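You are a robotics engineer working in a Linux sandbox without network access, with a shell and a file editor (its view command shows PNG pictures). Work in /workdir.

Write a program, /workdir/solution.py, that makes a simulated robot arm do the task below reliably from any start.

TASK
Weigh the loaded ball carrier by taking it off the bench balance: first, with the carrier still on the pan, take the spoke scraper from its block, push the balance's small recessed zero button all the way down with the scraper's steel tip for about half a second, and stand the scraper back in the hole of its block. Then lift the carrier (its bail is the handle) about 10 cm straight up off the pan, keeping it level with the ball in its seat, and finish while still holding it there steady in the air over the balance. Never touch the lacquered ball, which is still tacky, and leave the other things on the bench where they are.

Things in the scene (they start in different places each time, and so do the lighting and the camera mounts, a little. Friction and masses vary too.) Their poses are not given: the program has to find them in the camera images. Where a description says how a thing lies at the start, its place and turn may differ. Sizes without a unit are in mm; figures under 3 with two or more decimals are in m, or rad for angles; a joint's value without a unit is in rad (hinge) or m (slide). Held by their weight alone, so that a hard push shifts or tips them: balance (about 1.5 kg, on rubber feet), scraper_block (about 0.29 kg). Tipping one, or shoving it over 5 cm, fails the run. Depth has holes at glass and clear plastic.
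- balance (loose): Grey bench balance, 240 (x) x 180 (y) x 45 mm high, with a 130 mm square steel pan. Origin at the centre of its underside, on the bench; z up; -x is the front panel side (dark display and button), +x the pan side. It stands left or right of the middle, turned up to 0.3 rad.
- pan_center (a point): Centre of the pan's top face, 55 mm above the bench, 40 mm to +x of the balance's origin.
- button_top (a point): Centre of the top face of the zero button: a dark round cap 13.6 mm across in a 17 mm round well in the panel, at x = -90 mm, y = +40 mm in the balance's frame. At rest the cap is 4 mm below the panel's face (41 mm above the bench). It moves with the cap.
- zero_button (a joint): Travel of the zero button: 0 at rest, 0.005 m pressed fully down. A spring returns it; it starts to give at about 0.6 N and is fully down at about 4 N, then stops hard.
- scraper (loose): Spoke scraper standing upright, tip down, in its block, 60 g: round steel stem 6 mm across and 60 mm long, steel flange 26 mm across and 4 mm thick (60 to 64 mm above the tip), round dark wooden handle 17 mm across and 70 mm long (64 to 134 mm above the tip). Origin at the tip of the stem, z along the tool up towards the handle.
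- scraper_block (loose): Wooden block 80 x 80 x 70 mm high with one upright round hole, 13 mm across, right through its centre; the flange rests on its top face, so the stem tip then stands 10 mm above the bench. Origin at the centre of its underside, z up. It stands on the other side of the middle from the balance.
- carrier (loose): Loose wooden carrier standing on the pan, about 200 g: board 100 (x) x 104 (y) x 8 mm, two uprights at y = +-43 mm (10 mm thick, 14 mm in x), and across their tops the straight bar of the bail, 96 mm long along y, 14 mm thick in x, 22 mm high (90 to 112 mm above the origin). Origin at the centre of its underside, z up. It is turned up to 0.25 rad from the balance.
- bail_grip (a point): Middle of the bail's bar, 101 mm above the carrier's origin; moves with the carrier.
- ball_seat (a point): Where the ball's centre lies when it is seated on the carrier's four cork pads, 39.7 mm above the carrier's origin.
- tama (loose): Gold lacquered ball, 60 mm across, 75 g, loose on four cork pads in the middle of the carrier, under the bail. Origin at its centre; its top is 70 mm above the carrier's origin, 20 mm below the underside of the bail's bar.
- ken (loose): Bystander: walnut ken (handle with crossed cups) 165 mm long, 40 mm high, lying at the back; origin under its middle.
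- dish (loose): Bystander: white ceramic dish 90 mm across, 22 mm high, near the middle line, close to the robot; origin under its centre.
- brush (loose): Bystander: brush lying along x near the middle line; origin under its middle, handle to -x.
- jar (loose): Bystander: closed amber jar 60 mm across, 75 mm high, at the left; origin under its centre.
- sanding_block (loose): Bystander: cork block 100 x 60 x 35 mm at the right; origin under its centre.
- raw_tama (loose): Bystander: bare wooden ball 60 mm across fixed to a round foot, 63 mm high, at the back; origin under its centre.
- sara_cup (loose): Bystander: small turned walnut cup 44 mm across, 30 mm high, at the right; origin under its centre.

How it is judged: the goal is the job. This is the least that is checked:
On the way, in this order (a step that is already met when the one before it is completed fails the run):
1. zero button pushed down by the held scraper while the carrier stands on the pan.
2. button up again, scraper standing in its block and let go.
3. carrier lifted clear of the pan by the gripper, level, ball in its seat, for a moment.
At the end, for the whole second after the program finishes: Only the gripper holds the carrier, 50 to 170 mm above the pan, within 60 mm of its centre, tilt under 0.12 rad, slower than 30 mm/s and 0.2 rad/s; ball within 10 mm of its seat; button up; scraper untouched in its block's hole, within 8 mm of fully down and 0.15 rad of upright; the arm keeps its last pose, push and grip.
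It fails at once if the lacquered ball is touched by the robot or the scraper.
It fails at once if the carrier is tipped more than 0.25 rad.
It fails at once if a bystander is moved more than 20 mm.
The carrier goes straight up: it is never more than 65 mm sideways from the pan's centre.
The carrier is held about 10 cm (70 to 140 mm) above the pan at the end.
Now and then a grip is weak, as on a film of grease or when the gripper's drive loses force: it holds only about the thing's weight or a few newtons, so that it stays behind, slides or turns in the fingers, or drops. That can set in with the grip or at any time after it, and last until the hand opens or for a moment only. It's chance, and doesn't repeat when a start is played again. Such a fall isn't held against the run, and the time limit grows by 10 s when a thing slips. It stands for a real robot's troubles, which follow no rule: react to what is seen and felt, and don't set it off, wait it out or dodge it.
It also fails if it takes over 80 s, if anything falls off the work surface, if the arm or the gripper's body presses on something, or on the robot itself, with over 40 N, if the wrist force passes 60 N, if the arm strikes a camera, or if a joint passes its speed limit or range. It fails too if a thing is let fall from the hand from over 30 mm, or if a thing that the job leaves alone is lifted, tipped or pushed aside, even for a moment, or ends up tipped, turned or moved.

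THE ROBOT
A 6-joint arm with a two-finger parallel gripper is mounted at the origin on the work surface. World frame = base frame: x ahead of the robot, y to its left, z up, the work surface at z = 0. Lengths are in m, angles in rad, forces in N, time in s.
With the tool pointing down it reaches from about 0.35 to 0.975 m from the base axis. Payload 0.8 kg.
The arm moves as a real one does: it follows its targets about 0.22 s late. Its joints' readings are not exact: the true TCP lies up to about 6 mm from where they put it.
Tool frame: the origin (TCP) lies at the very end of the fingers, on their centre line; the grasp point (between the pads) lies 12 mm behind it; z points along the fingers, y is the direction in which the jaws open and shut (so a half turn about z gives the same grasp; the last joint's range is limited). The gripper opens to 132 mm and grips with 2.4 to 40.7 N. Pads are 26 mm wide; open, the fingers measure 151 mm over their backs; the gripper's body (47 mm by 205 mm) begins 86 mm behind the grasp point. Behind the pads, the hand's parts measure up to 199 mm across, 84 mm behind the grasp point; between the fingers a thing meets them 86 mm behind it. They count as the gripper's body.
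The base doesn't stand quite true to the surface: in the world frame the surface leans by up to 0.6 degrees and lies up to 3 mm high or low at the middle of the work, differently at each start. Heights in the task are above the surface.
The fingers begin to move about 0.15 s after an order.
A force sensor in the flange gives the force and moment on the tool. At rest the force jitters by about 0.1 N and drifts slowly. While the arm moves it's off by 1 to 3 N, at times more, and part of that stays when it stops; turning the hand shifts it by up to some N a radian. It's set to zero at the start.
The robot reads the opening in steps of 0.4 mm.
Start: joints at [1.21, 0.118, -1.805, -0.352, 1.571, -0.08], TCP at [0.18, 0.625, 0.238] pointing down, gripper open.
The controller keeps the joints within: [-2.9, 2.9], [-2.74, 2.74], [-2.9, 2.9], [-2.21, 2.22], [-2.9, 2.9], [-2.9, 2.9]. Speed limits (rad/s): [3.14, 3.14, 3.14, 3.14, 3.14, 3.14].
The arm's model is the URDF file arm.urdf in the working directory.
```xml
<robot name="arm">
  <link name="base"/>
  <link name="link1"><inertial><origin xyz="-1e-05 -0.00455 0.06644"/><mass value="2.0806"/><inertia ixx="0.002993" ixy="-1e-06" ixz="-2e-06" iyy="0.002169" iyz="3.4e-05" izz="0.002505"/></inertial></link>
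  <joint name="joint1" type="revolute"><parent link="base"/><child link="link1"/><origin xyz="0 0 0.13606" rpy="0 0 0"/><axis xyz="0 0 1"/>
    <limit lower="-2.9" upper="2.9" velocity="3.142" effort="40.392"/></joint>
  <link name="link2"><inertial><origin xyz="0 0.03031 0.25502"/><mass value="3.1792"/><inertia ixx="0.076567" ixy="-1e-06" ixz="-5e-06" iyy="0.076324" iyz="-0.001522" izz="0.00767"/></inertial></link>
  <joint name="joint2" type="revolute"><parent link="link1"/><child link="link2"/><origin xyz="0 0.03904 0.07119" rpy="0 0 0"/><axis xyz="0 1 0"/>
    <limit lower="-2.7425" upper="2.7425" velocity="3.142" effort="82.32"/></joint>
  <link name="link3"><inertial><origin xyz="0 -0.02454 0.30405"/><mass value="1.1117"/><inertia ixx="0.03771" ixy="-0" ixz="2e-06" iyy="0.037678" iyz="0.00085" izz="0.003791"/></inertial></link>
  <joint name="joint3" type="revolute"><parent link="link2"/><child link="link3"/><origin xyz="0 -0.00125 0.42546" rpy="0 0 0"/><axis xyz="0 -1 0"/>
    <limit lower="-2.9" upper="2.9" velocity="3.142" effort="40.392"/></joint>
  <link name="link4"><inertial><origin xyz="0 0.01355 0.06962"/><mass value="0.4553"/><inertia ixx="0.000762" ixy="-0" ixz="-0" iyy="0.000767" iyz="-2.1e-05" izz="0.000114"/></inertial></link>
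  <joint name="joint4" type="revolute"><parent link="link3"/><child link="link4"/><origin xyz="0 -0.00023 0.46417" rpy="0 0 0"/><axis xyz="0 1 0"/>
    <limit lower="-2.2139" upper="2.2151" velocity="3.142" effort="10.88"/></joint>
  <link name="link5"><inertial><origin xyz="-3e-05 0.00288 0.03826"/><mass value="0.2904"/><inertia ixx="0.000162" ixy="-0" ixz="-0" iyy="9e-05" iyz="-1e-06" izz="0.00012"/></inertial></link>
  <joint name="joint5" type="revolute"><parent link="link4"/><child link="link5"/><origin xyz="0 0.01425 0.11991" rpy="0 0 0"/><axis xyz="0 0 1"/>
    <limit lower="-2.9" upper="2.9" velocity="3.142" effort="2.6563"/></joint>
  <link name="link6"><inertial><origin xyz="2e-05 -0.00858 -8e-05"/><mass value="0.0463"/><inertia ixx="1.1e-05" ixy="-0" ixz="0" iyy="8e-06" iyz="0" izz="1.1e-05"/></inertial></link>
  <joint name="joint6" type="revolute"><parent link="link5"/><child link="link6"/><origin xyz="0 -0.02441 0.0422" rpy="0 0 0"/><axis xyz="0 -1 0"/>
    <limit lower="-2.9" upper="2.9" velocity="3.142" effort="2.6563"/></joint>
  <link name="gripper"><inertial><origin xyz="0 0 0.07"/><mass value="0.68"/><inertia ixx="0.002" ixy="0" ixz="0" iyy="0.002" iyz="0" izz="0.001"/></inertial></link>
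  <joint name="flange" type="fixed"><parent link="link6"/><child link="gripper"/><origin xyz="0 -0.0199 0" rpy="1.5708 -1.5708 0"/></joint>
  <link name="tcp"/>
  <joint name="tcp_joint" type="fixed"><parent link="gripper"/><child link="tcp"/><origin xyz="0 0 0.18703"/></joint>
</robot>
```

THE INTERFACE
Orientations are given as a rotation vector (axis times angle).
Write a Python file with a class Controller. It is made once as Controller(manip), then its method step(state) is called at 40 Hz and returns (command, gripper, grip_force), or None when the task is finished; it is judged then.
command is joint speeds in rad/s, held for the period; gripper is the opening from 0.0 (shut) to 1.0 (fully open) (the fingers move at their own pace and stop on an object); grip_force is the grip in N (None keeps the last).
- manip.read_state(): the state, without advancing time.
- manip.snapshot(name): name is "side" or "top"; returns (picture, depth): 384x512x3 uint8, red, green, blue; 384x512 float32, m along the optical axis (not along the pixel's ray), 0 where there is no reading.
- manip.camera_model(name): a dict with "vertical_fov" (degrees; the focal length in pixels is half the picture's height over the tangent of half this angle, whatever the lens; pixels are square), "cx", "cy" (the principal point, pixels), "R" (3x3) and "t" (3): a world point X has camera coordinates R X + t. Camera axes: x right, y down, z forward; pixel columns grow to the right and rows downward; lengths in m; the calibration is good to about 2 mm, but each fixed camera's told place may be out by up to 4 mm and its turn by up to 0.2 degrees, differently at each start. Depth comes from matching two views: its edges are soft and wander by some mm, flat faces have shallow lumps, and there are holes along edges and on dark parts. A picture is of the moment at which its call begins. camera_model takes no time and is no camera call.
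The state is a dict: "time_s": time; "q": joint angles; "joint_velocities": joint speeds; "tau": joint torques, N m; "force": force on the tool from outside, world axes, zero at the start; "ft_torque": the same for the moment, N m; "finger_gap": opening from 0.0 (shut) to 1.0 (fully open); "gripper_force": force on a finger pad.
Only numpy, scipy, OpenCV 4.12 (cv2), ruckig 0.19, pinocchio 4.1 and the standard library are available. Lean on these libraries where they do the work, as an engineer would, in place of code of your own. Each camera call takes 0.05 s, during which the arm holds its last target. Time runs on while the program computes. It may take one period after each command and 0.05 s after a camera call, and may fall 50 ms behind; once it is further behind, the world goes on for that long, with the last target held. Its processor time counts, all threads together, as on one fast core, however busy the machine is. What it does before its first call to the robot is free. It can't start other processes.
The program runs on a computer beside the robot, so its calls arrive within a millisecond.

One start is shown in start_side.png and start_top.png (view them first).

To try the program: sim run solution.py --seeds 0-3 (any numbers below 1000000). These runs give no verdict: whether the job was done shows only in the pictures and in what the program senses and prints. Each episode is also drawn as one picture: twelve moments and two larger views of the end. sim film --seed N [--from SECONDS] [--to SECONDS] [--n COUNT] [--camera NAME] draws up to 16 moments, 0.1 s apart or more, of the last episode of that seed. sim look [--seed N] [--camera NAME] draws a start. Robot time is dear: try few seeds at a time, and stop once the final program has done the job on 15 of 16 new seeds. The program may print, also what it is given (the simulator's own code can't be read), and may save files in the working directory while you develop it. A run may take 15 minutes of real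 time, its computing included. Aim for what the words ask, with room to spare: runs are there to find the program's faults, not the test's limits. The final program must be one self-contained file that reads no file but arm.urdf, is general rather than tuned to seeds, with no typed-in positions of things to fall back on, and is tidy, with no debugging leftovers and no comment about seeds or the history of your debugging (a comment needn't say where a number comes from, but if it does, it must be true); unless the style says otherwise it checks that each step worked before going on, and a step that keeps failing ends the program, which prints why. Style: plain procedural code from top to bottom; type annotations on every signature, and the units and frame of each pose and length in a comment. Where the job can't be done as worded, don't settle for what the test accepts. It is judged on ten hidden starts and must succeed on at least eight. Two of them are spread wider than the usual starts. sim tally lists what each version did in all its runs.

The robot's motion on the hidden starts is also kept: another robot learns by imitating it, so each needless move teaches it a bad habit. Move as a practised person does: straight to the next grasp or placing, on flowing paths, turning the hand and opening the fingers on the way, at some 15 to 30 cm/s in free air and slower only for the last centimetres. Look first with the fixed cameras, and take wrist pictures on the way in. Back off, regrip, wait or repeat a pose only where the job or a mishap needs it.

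View /workdir/start_side.png

View /workdir/start_top.png

```bash
cd /workdir; ls -la; cat arm.urdf | head -60; sim --help; sim run --help; sim film --help; sim look --help; nproc; python3 -V
```

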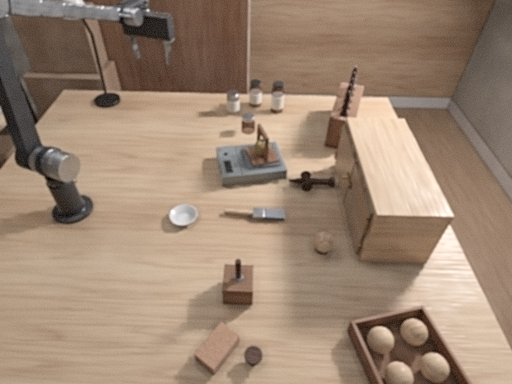

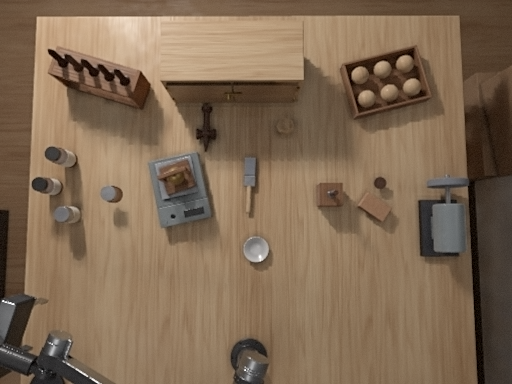

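```text
total 544
drwxr-xr-x  3 agent agent   4096 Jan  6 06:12 .
drwxr-xr-x 23 root  root    4096 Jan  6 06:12 ..
-rw-r--r--  1 agent agent   3028 Jan  1  1970 arm.urdf
drwxr-xr-x  2 agent agent   4096 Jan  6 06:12 pics
-rw-r--r--  1 agent agent 283440 Jan  1  1970 start_side.png
-rw-r--r--  1 agent agent 251935 Jan  1  1970 start_top.png
<robot name="arm">
  <link name="base"/>
  <link name="link1"><inertial><origin xyz="-1e-05 -0.00455 0.06644"/><mass value="2.0806"/><inertia ixx="0.002993" ixy="-1e-06" ixz="-2e-06" iyy="0.002169" iyz="3.4e-05" izz="0.002505"/></inertial></link>
  <joint name="joint1" type="revolute"><parent link="base"/><child link="link1"/><origin xyz="0 0 0.13606" rpy="0 0 0"/><axis xyz="0 0 1"/>
    <limit lower="-2.9" upper="2.9" velocity="3.142" effort="40.392"/></joint>
  <link name="link2"><inertial><origin xyz="0 0.03031 0.25502"/><mass value="3.1792"/><inertia ixx="0.076567" ixy="-1e-06" ixz="-5e-06" iyy="0.076324" iyz="-0.001522" izz="0.00767"/></inertial></link>
  <joint name="joint2" type="revolute"><parent link="link1"/><child link="link2"/><origin xyz="0 0.03904 0.07119" rpy="0 0 0"/><axis xyz="0 1 0"/>
    <limit lower="-2.7425" upper="2.7425" velocity="3.142" effort="82.32"/></joint>
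  <link name="link3"><inertial><origin xyz="0 -0.02454 0.30405"/><mass value="1.1117"/><inertia ixx="0.03771" ixy="-0" ixz="2e-06" iyy="0.037678" iyz="0.00085" izz="0.003791"/></inertial></link>
  <joint name="joint3" type="revolute"><parent link="link2"/><child link="link3"/><origin xyz="0 -0.00125 0.42546" rpy="0 0 0"/><axis xyz="0 -1 0"/>
    <limit lower="-2.9" upper="2.9" velocity="3.142" effort="40.392"/></joint>
  <link name="link4"><inertial><origin xyz="0 0.01355 0.06962"/><mass value="0.4553"/><inertia ixx="0.000762" ixy="-0" ixz="-0" iyy="0.000767" iyz="-2.1e-05" izz="0.000114"/></inertial></link>
  <joint name="joint4" type="revolute"><parent link="link3"/><child link="link4"/><origin xyz="0 -0.00023 0.46417" rpy="0 0 0"/><axis xyz="0 1 0"/>
    <limit lower="-2.2139" upper="2.2151" velocity="3.142" effort="10.88"/></joint>
  <link name="link5"><inertial><origin xyz="-3e-05 0.00288 0.03826"/><mass value="0.2904"/><inertia ixx="0.000162" ixy="-0" ixz="-0" iyy="9e-05" iyz="-1e-06" izz="0.00012"/></inertial></link>
  <joint name="joint5" type="revolute"><parent link="link4"/><child link="link5"/><origin xyz="0 0.01425 0.11991" rpy="0 0 0"/><axis xyz="0 0 1"/>
    <limit lower="-2.9" upper="2.9" velocity="3.142" effort="2.6563"/></joint>
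  <link name="link6"><inertial><origin xyz="2e-05 -0.00858 -8e-05"/><mass value="0.0463"/><inertia ixx="1.1e-05" ixy="-0" ixz="0" iyy="8e-06" iyz="0" izz="1.1e-05"/></inertial></link>
  <joint name="joint6" type="revolute"><parent link="link5"/><child link="link6"/><origin xyz="0 -0.02441 0.0422" rpy="0 0 0"/><axis xyz="0 -1 0"/>
    <limit lower="-2.9" upper="2.9" velocity="3.142" effort="2.6563"/></joint>
  <link name="gripper"><inertial><origin xyz="0 0 0.07"/><mass value="0.68"/><inertia ixx="0.002" ixy="0" ixz="0" iyy="0.002" iyz="0" izz="0.001"/></inertial></link>
  <joint name="flange" type="fixed"><parent link="link6"/><child link="gripper"/><origin xyz="0 -0.0199 0" rpy="1.5708 -1.5708 0"/></joint>
  <link name="tcp"/>
  <joint name="tcp_joint" type="fixed"><parent link="gripper"/><child link="tcp"/><origin xyz="0 0 0.18703"/></joint>
</robot>usage: sim [-h] {run,look,film,tally} ...

positional arguments:
  {run,look,film,tally}

options:
  -h, --help            show this help message and exit
usage: sim run [-h] [--seeds SEEDS] [--film] program

positional arguments:
  program

options:
  -h, --help     show this help message and exit
  --seeds SEEDS
  --film
usage: sim film [-h] [--seed SEED] [--from START] [--to STOP] [--n N]
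                [--camera CAMERA]

options:
  -h, --help       show this help message and exit
  --seed SEED
  --from START
  --to STOP
  --n N
  --camera CAMERA
usage: sim look [-h] [--seed SEED] [--camera CAMERA]

options:
  -h, --help       show this help message and exit
  --seed SEED
  --camera CAMERA
4
Python 3.13.15
```

```bash
cd /workdir; mkdir -p data; cat > grab.py <<'E'
import numpy as np, pickle, time
class Controller:
    def __init__(self, manip): self.m=manip
    def step(self, s):
        d={'state':s}
        for c in ('side','top'):
            d[c]=[self.m.snapshot(c) for _ in range(3)]; d[c+'_m']=self.m.camera_model(c)
        fn='data/g_%d.pkl'%time.time_ns()
        pickle.dump(d,open(fn,'wb')); print(fn,s,d['side_m'],d['top_m'])
        return None
E
time sim run grab.py --seeds 0-7; ls data pics; python3 -c "import matplotlib, cv2, pinocchio, ruckig, scipy; print('ok')"
```

```text
seed 0: ran (1.6 s)
  peaks (forces smoothed over 0.04 s; joint_speed as a share of its limit): {'wrist_N': 0.62, 'joint_speed': 0.01}
  printed:
    data/g_1799215976087178346.pkl {'time_s': 0.0, 'q': array([ 1.21093341,  0.12567576, -1.8056212 , -0.33663872,  1.56843302,
           -0.08001573]), 'joint_velocities': array([ 0.00054476, -0.01036309,  0.02886701, -0.03946427,  0.00496257,
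           -0.00118979]), 'tau': array([-2.07202847e-03, -1.22057416e+01,  1.41644473e+01, -1.77151897e+00,
           -3.36491565e-03,  6.89491100e-03]), 'force': array([0., 0., 0.]), 'ft_torque': array([-3.97707729e-05, -5.59587480e-04,  3.38500286e-04]), 'gripper_force': 0.0, 'finger_gap': 0.9989496750793411} {'vertical_fov': 55.674543756533254, 'cx': 248.97056763805267, 'cy': 187.2949976518497, 'R': array([[ 0.99910314,  0.04163135,  0.00772978],
           [ 0.03366586, -0.67029656, -0.7413293 ],
           [-0.02568129,  0.74092466, -0.67109695]]), 't': array([-0.57811877,  0.06209687,  1.23541592])} {'vertical_fov': 51.43264391101032, 'cx': 252.20611852433058, 'cy': 192.15601012192946, 'R': array([[-0.00591965, -0.99997469, -0.00394635],
           [-0.99420444,  0.00630903, -0.10732069],
           [ 0.10734288,  0.00328818, -0.99421662]]), 't': array([-0.00497501,  0.5845209 ,  1.38981131])}
seed 1: ran (1.6 s)
  peaks (forces smoothed over 0.04 s; joint_speed as a share of its limit): {'wrist_N': 2.8, 'joint_speed': 0.04}
  printed:
    data/g_1799215976116613860.pkl {'time_s': 0.0, 'q': array([ 1.21555673,  0.12515482, -1.81634046, -0.33904807,  1.57132076,
           -0.07993494]), 'joint_velocities': array([-0.00151806, -0.02725773,  0.09358318, -0.10011066,  0.01624341,
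            0.00143084]), 'tau': array([ -0.09809912, -12.03471696,  10.50379159,  -1.75920828,
             0.01370795,   0.01602646]), 'force': array([0., 0., 0.]), 'ft_torque': array([0.00648594, 0.00432371, 0.00244397]), 'gripper_force': 0.0, 'finger_gap': 0.9989496750793411} {'vertical_fov': 55.674543756533254, 'cx': 248.97056763805267, 'cy': 187.2949976518497, 'R': array([[ 0.99942026,  0.01836461, -0.02866857],
           [-0.00835254, -0.68406055, -0.7293774 ],
           [-0.03300577,  0.72919401, -0.68351059]]), 't': array([-0.572741  ,  0.09093062,  1.23758867])} {'vertical_fov': 51.43264391101032, 'cx': 252.20611852433058, 'cy': 192.15601012192946, 'R': array([[-2.01564502e-02, -9.99795478e-01, -1.64927858e-03],
           [-9.94058423e-01,  2.02172205e-02, -1.06953799e-01],
           [ 1.06965268e-01, -5.16329646e-04, -9.94262624e-01]]), 't': array([0.01648684, 0.58286338, 1.41131093])}
seed 2: ran (1.6 s)
  peaks (forces smoothed over 0.04 s; joint_speed as a share of its limit): {'wrist_N': 0.03, 'joint_speed': 0.0}
  printed:
    data/g_1799215976192913434.pkl {'time_s': 0.0, 'q': array([ 1.20982125,  0.11822367, -1.80553522, -0.33700325,  1.5672879 ,
           -0.08001743]), 'joint_velocities': array([ 0.00023137, -0.00296657,  0.00627072, -0.00153939,  0.00137506,
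           -0.00319067]), 'tau': array([ 2.21292587e-02, -1.92121546e+01,  1.51052368e+01, -1.79963878e+00,
           -1.66292623e-03, -1.23968760e-02]), 'force': array([0., 0., 0.]), 'ft_torque': array([-9.95664931e-05,  9.42264957e-04,  7.10555834e-04]), 'gripper_force': 0.0, 'finger_gap': 0.9989496750793411} {'vertical_fov': 55.674543756533254, 'cx': 248.97056763805267, 'cy': 187.2949976518497, 'R': array([[ 0.99951619,  0.02866407,  0.01207305],
           [ 0.02865664, -0.69780416, -0.71571513],
           [-0.01209068,  0.71571484, -0.69828797]]), 't': array([-0.58751589,  0.0528676 ,  1.24013999])} {'vertical_fov': 51.43264391101032, 'cx': 252.20611852433058, 'cy': 192.15601012192946, 'R': array([[ 0.01484556, -0.99975569,  0.01637608],
           [-0.99349297, -0.01659823, -0.1126775 ],
           [ 0.11292179, -0.01459676, -0.99349666]]), 't': array([-0.01795738,  0.5864557 ,  1.40961874])}
seed 3: ran (1.6 s)
  peaks (forces smoothed over 0.04 s; joint_speed as a share of its limit): {'wrist_N': 0.61, 'joint_speed': 0.01}
  printed:
    data/g_1799215975942359160.pkl {'time_s': 0.0, 'q': array([ 1.20497575,  0.12569171, -1.80562009, -0.33666174,  1.56638371,
           -0.0800788 ]), 'joint_velocities': array([-0.00340749, -0.00822656,  0.0302874 , -0.03936615,  0.01064079,
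           -0.00222555]), 'tau': array([ 1.28382865e-01, -1.22688337e+01,  1.41438944e+01, -1.74917868e+00,
            1.23546269e-02, -2.48095633e-03]), 'force': array([0., 0., 0.]), 'ft_torque': array([-0.00510602,  0.00079974,  0.00389245]), 'gripper_force': 0.0, 'finger_gap': 0.9989496750793411} {'vertical_fov': 55.674543756533254, 'cx': 248.97056763805267, 'cy': 187.2949976518497, 'R': array([[ 0.99924173,  0.03498969,  0.01707872],
           [ 0.03631928, -0.67957113, -0.73271003],
           [-0.01403109,  0.73277473, -0.68032663]]), 't': array([-0.56360792,  0.06057316,  1.20941289])} {'vertical_fov': 51.43264391101032, 'cx': 252.20611852433058, 'cy': 192.15601012192946, 'R': array([[ 0.02336233, -0.99967761, -0.00994359],
           [-0.99515086, -0.02230365, -0.09579834],
           [ 0.09554567,  0.01213345, -0.9953511 ]]), 't': array([0.00603012, 0.56334436, 1.41776222])}
seed 4: ran (1.6 s)
  peaks (forces smoothed over 0.04 s; joint_speed as a share of its limit): {'wrist_N': 1.19, 'joint_speed': 0.01}
  printed:
    data/g_1799215985945060431.pkl {'time_s': 0.0, 'q': array([ 1.21447833,  0.11820942, -1.81741458, -0.33776756,  1.57174297,
           -0.07998542]), 'joint_velocities': array([-0.00090206, -0.01128961,  0.03818356, -0.0392705 ,  0.01264064,
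           -0.00091533]), 'tau': array([-6.88314375e-02, -1.80546441e+01,  1.06031628e+01, -1.72206724e+00,
           -1.68694832e-02, -9.43123026e-03]), 'force': array([0., 0., 0.]), 'ft_torque': array([ 0.00090577, -0.00169409,  0.0079275 ]), 'gripper_force': 0.0, 'finger_gap': 0.9989496750793411} {'vertical_fov': 55.674543756533254, 'cx': 248.97056763805267, 'cy': 187.2949976518497, 'R': array([[ 0.99622214,  0.08673144, -0.00437149],
           [ 0.05593285, -0.67933968, -0.73168922],
           [-0.06643019,  0.72868049, -0.68162436]]), 't': array([-0.54716011,  0.0531348 ,  1.28809397])} {'vertical_fov': 51.43264391101032, 'cx': 252.20611852433058, 'cy': 192.15601012192946, 'R': array([[ 0.01324807, -0.99986105, -0.01011807],
           [-0.99363422, -0.01203208, -0.11201014],
           [ 0.11187284,  0.01153758, -0.99365555]]), 't': array([0.00366584, 0.58809584, 1.41570691])}
seed 5: ran (1.6 s)
  peaks (forces smoothed over 0.04 s; joint_speed as a share of its limit): {'wrist_N': 0.61, 'joint_speed': 0.01}
  printed:
    data/g_1799215986669223896.pkl {'time_s': 0.0, 'q': array([ 1.21121266,  0.12568094, -1.8056302 , -0.33699309,  1.56951832,
           -0.08000728]), 'joint_velocities': array([-0.00019103, -0.00778216,  0.02946919, -0.03966071,  0.00612341,
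           -0.00153612]), 'tau': array([-9.22807500e-03, -1.23246297e+01,  1.41274003e+01, -1.75526490e+00,
           -2.18059196e-02,  8.02058764e-03]), 'force': array([0., 0., 0.]), 'ft_torque': array([-0.00762935, -0.00268333, -0.00065089]), 'gripper_force': 0.0, 'finger_gap': 0.9989496750793411} {'vertical_fov': 55.674543756533254, 'cx': 248.97056763805267, 'cy': 187.2949976518497, 'R': array([[ 0.99975655,  0.0116068 , -0.01876472],
           [-0.00615888, -0.6698523 , -0.74246883],
           [-0.02118728,  0.74240365, -0.66961774]]), 't': array([-0.56424315,  0.10260856,  1.23424572])} {'vertical_fov': 51.43264391101032, 'cx': 252.20611852433058, 'cy': 192.15601012192946, 'R': array([[-0.01481909, -0.99987305,  0.0058554 ],
           [-0.99458021,  0.01413742, -0.10300645],
           [ 0.1029106 , -0.00735013, -0.99466345]]), 't': array([0.00240361, 0.57332831, 1.40351976])}
seed 6: ran (1.6 s)
  peaks (forces smoothed over 0.04 s; joint_speed as a share of its limit): {'wrist_N': 0.61, 'joint_speed': 0.01}
  printed:
    data/g_1799215986861594778.pkl {'time_s': 0.0, 'q': array([ 1.21550768,  0.12565497, -1.80563914, -0.33662417,  1.5708374 ,
           -0.07991771]), 'joint_velocities': array([-0.00159456, -0.0070283 ,  0.03114175, -0.04020233,  0.0026362 ,
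            0.00050365]), 'tau': array([-9.89524386e-02, -1.21733393e+01,  1.41970718e+01, -1.75008977e+00,
            1.26399829e-02,  7.70016114e-03]), 'force': array([0., 0., 0.]), 'ft_torque': array([ 0.00094365, -0.00510568,  0.00352056]), 'gripper_force': 0.0, 'finger_gap': 0.9989496750793411} {'vertical_fov': 55.674543756533254, 'cx': 248.97056763805267, 'cy': 187.2949976518497, 'R': array([[ 0.99700154,  0.07576255,  0.01574723],
           [ 0.06243074, -0.66730177, -0.74216626],
           [-0.04572025,  0.74092401, -0.6700308 ]]), 't': array([-0.56244728,  0.05949207,  1.25509706])} {'vertical_fov': 51.43264391101032, 'cx': 252.20611852433058, 'cy': 192.15601012192946, 'R': array([[ 1.19314424e-02, -9.99928766e-01,  3.22636231e-04],
           [-9.96225531e-01, -1.19149968e-02, -8.59809504e-02],
           [ 8.59786698e-02,  7.04458303e-04, -9.96296729e-01]]), 't': array([-0.01791925,  0.58763294,  1.41469744])}
seed 7: ran (1.6 s)
  peaks (forces smoothed over 0.04 s; joint_speed as a share of its limit): {'wrist_N': 0.02, 'joint_speed': 0.0}
  printed:
    data/g_1799215987131813679.pkl {'time_s': 0.0, 'q': array([ 1.20870944,  0.11822246, -1.80554482, -0.3370352 ,  1.56616367,
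           -0.08006902]), 'joint_velocities': array([-8.88893131e-05, -2.05862458e-03,  5.14117178e-03, -1.91335107e-03,
           -4.17149387e-04, -2.88197250e-03]), 'tau': array([ 5.62453967e-02, -1.92462342e+01,  1.50789261e+01, -1.75792386e+00,
           -1.39809585e-02, -2.39611101e-02]), 'force': array([0., 0., 0.]), 'ft_torque': array([ 0.00601666, -0.00209715, -0.00555521]), 'gripper_force': 0.0, 'finger_gap': 0.9989496750793411} {'vertical_fov': 55.674543756533254, 'cx': 248.97056763805267, 'cy': 187.2949976518497, 'R': array([[ 9.99687107e-01,  1.84595799e-02, -1.68799099e-02],
           [ 3.36369455e-05, -6.75816838e-01, -7.37069604e-01],
           [-2.50137225e-02,  7.36838412e-01, -6.75606000e-01]]), 't': array([-0.5538026 ,  0.08049882,  1.25135125])} {'vertical_fov': 51.43264391101032, 'cx': 252.20611852433058, 'cy': 192.15601012192946, 'R': array([[ 0.02889097, -0.99940551, -0.01881308],
           [-0.99217462, -0.02638465, -0.12203841],
           [ 0.12146949,  0.02219167, -0.99234706]]), 't': array([-7.15514682e-06,  5.80335478e-01,  1.38836631e+00])}
8 run
data:
g_1799215975942359160.pkl
g_1799215976087178346.pkl
g_1799215976116613860.pkl
g_1799215976192913434.pkl
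g_1799215985945060431.pkl
g_1799215986669223896.pkl
g_1799215986861594778.pkl
g_1799215987131813679.pkl

pics:

real	0m22.270s
user	0m0.036s
sys	0m0.010s
Traceback (most recent call last):
  File "<string>", line 1, in <module>
    import matplotlib, cv2, pinocchio, ruckig, scipy; print('ok')
    ^^^^^^^^^^^^^^^^^^^^^^^^^^^^^^^^^^^^^^^^^^^^^^^^
ModuleNotFoundError: No module named 'matplotlib'
```

```bash
cd /workdir; cd data; i=0; for p in "976087178346 0" "976116613860 1" "976192913434 2" "975942359160 3" "985945060431 4" "986669223896 5" "986861594778 6" "987131813679 7"; do set -- $p; mv g_1799215$1.pkl s$2.pkl; done; cd ..
cat > v.py <<'E'
import pickle,numpy as np,cv2
def cloud(dep,m):
    f=192/np.tan(np.radians(m['vertical_fov'])/2)
    v,u=np.mgrid[:384,:512]
    P=np.stack([(u-m['cx'])/f*dep,(v-m['cy'])/f*dep,dep],-1)
    return (P-m['t'])@m['R']
if __name__=='__main__':
  for c in('top','side'):
    ims=[pickle.load(open(f'data/s{i}.pkl','rb'))[c][0][0][...,::-1] for i in range(8)]
    cv2.imwrite(f'pics/all_{c}.png',np.vstack([np.hstack(ims[:4]),np.hstack(ims[4:])]))
  d=pickle.load(open('data/s0.pkl','rb'))
  for c,sl in(('top',np.s_[130:250,130:370]),('side',np.s_[110:320,180:320])):
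    im,dep=d[c][0]; W=cloud(dep,d[c+'_m'])
    z=cv2.applyColorMap(np.clip((W[...,2]+.01)/.18*255,0,255).astype(np.uint8),cv2.COLORMAP_TURBO); z[dep==0]=0
    a=[cv2.resize(x[sl],None,fx=6,fy=6,interpolation=cv2.INTER_NEAREST) for x in(im[...,::-1],z)]
    cv2.imwrite(f'pics/z_{c}.png',np.vstack(a) if c=='top' else np.hstack(a))
    print(c,np.std(d[c][0][0].astype(float)-d[c][1][0]),np.median(np.abs(d[c][0][1]-d[c][1][1])))
E
python3 v.py
```

View /workdir/pics/all_top.png

View /workdir/pics/all_side.png

View /workdir/pics/z_top.png

View /workdir/pics/z_side.png

```text
top 2.5204667434757697 0.0038619637
side 4.655507724832757 0.003414929
```

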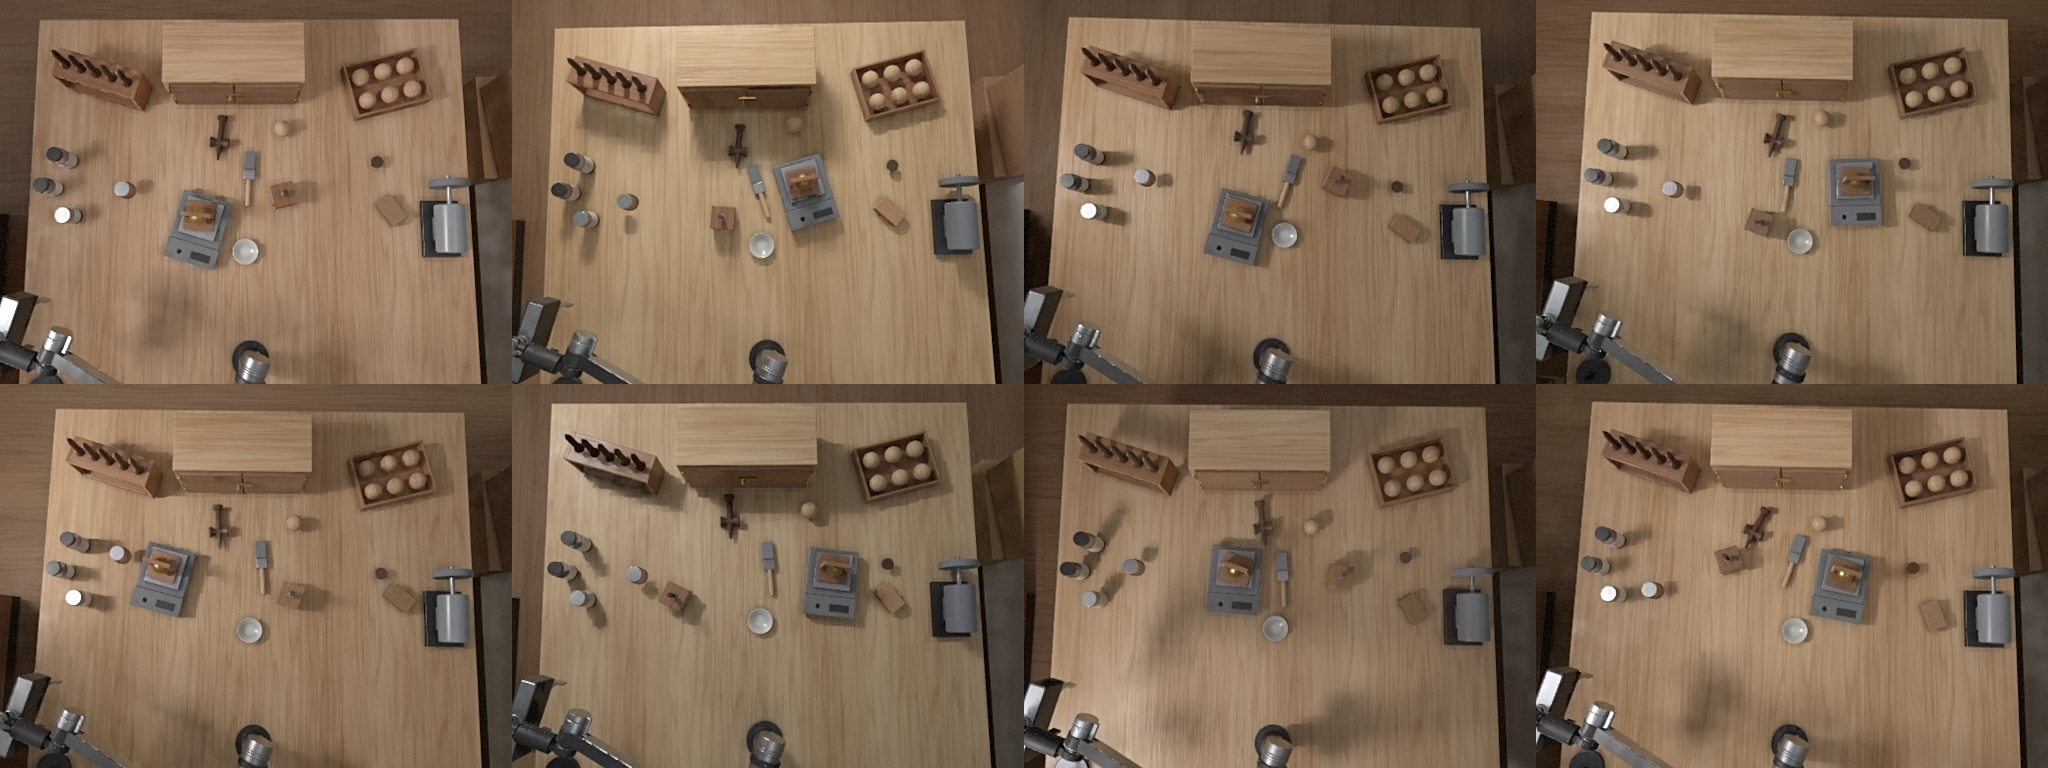

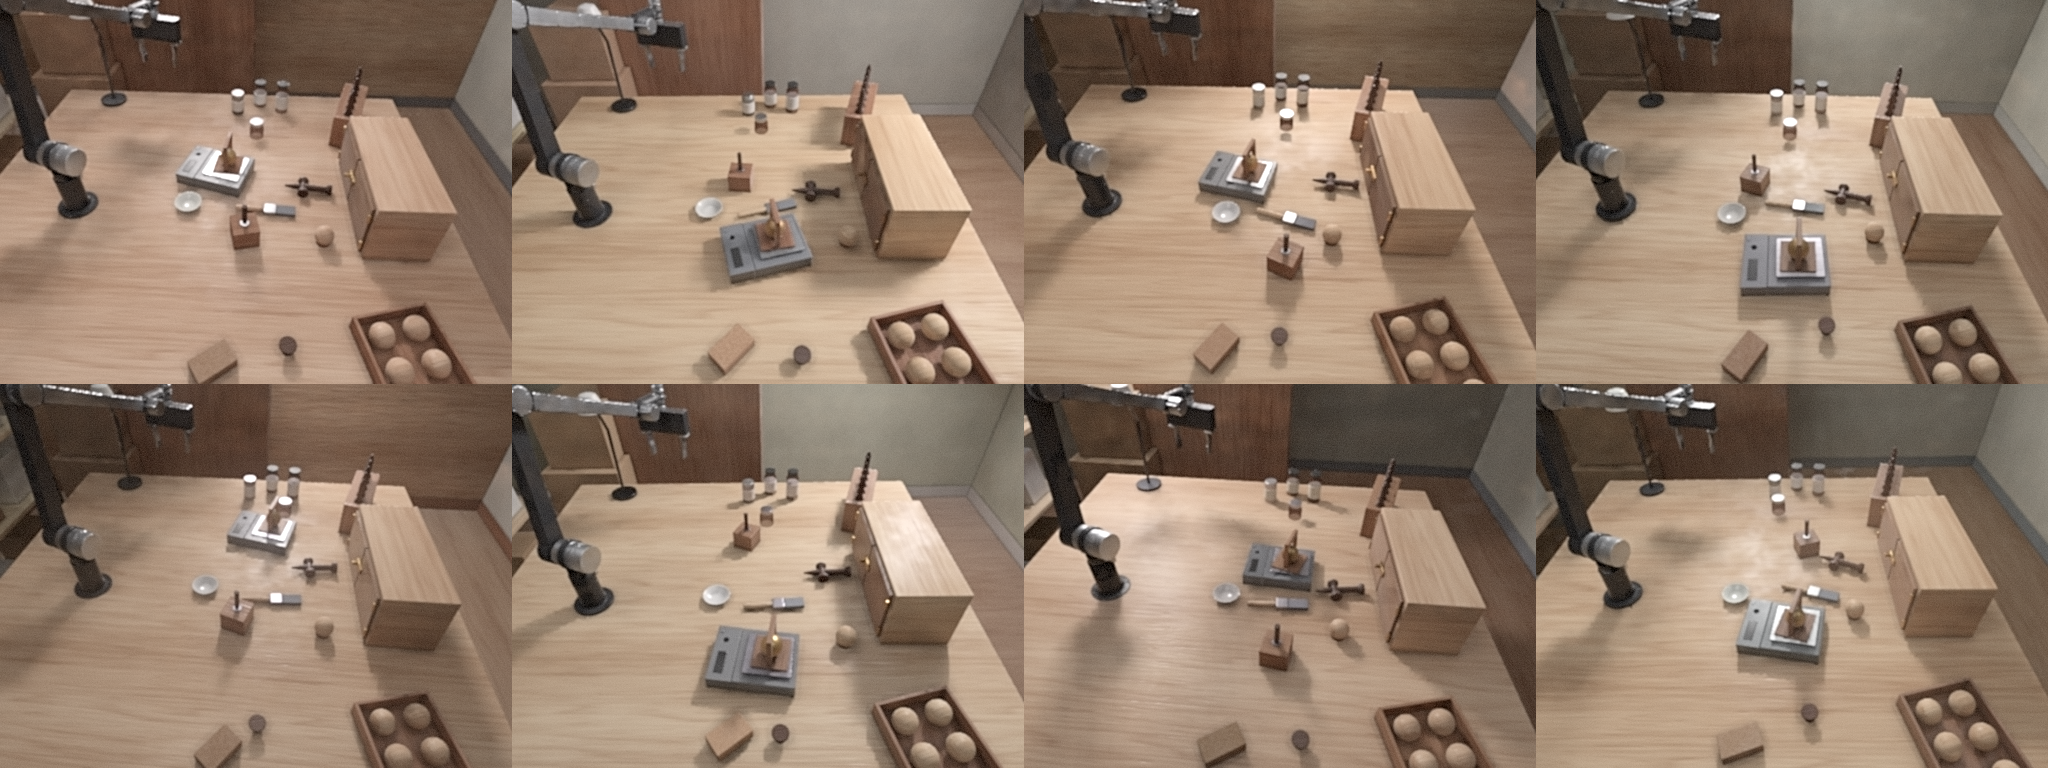

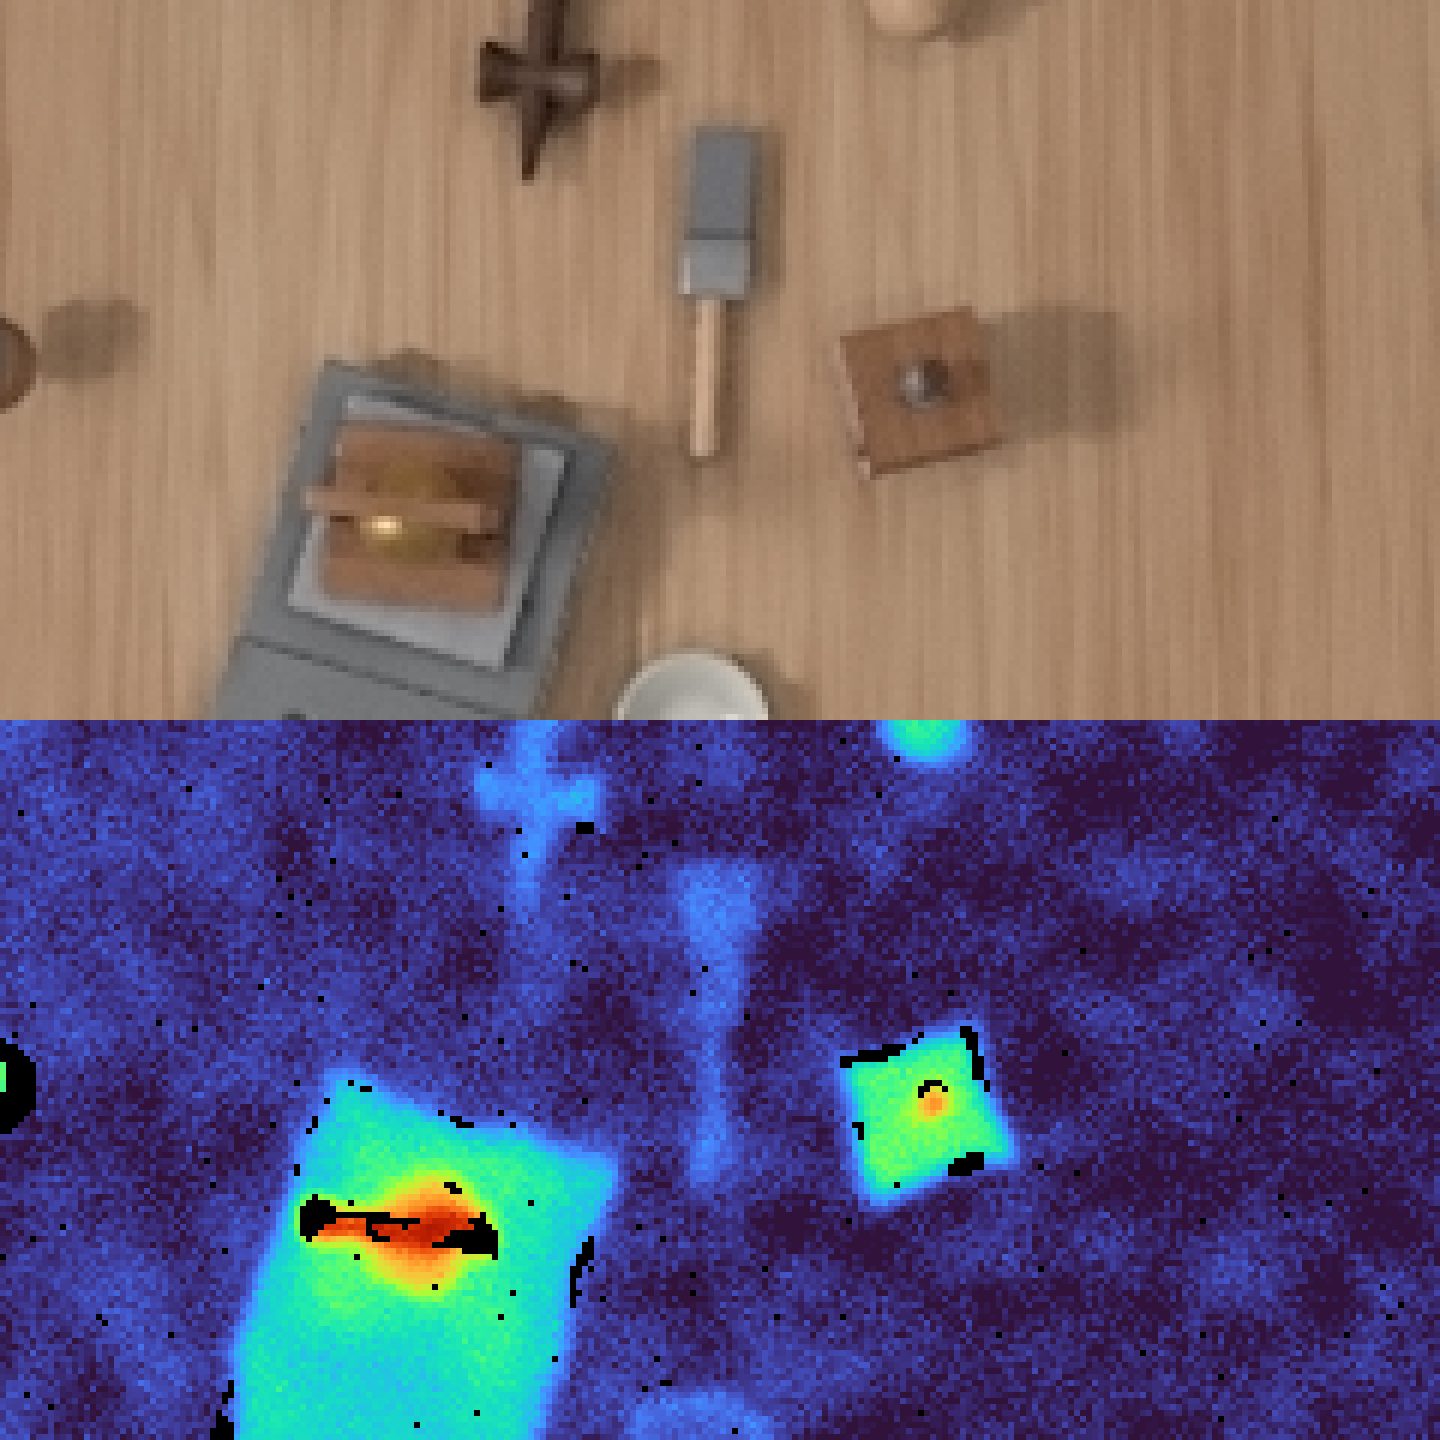

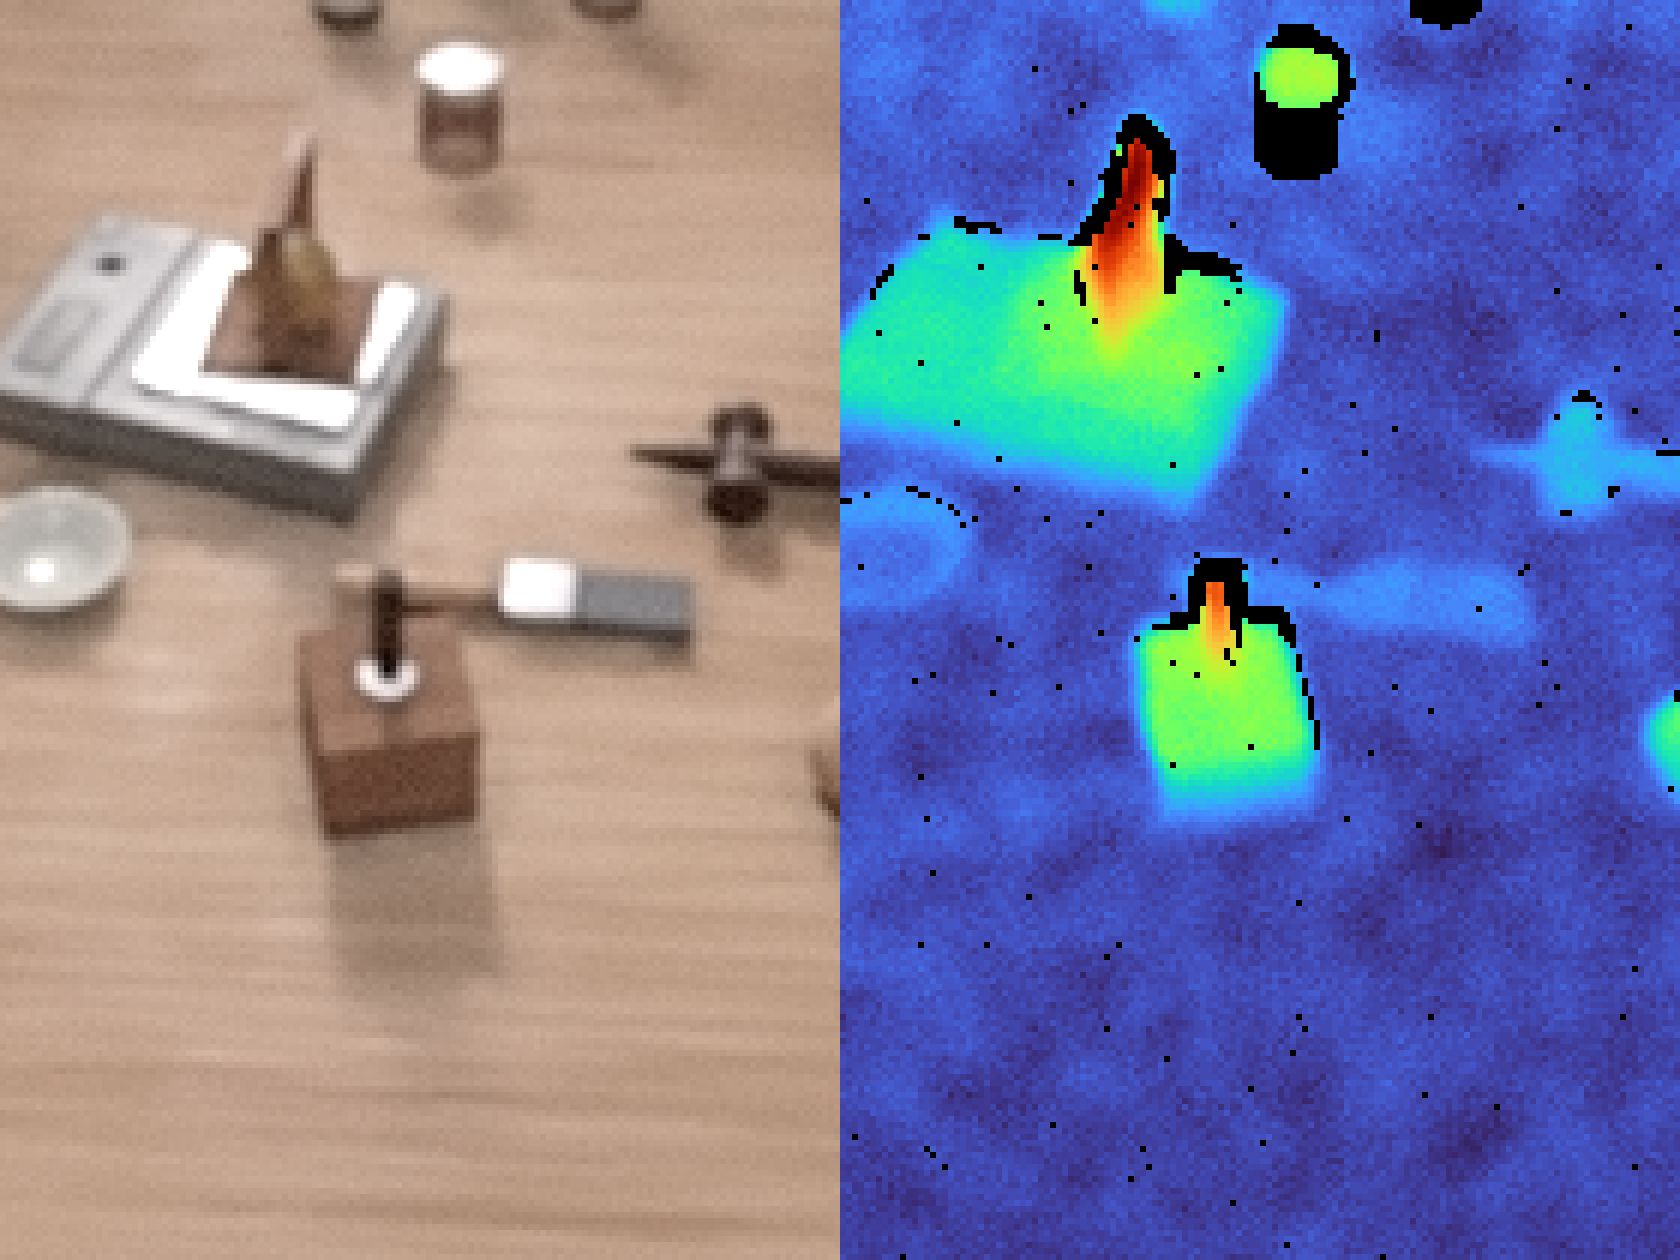

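```bash
cd /workdir; cat > v2.py <<'E'
from v import *
from scipy import ndimage as ni
rows=[];res=[]
for i in range(8):
    d=pickle.load(open(f'data/s{i}.pkl','rb')); rr=[]
    for c in('top','side'):
        m=d[c+'_m']; dep=d[c][0][1]; W=cloud(dep,m)
        k=(dep>0)&(W[...,0]>.2)&(W[...,0]<.8)&(abs(W[...,1])<.45)&(abs(W[...,2])<.025)
        P=W[k];A=np.c_[P[:,0]-.55,P[:,1],np.ones(len(P))];w=np.ones(len(P),bool)
        for _ in range(4):
            p=np.linalg.lstsq(A[w],P[w,2],rcond=None)[0]; w=abs(A@p-P[:,2])<.008
        print(i,c,np.round(p*1000,1),np.std((A@p-P[:,2])[w]).round(4),(-m['R'].T@m['t']).round(3))
        h=W[...,2]-p[0]*(W[...,0]-.55)-p[1]*W[...,1]-p[2]
        h2=np.mean([cloud(x[1],m)[...,2] for x in d[c]],0)-W[...,2]+h
        if i<3:
            z=cv2.applyColorMap(np.clip((h2+.015)/.03*255,0,255).astype(np.uint8),cv2.COLORMAP_TURBO);rr.append(z)
    if rr:res.append(np.vstack(rr))
cv2.imwrite('pics/res.png',np.hstack(res))
E
python3 v2.py
```

View /workdir/pics/res.png

```text
0 top [-0.7  7.2 -3.5] 0.0037 [ 0.432 -0.013  1.444]
0 side [-3.9  7.1  5.2] 0.0028 [ 0.607 -0.85   0.88 ]
1 top [-10.6   4.   -3.3] 0.0037 [0.429 0.005 1.466]
1 side [-8.9  0.  -5. ] 0.0029 [ 0.614 -0.83   0.896]
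2 top [3.7 5.4 1.3] 0.0036 [0.424 0.012 1.467]
2 side [ 4.9  7.6 -6.6] 0.003 [ 0.601 -0.834  0.911]
3 top [10.7  1.1 -1.7] 0.0037 [4.250e-01 1.000e-03 1.465e+00]
3 side [ 9.6 -0.2 -7.5] 0.0029 [ 0.578 -0.825  0.877]
4 top [-7.2 -1.4  2.7] 0.0037 [ 0.426 -0.006  1.473]
4 side [-6.6 -0.1  0.4] 0.0029 [ 0.628 -0.855  0.914]
5 top [ 1.3  8.4 -7. ] 0.0037 [0.426 0.005 1.455]
5 side [ 0.2 10.2 -2.7] 0.0029 [ 0.591 -0.841  0.892]
6 top [-4.7 -2.1  5.9] 0.0036 [ 0.464 -0.012  1.46 ]
6 side [-4.   0.8 -0.6] 0.003 [ 0.614 -0.848  0.894]
7 top [8.2 8.1 2.8] 0.0036 [ 0.407 -0.016  1.449]
7 side [6.  8.9 2.5] 0.0029 [ 0.585 -0.857  0.895]
```

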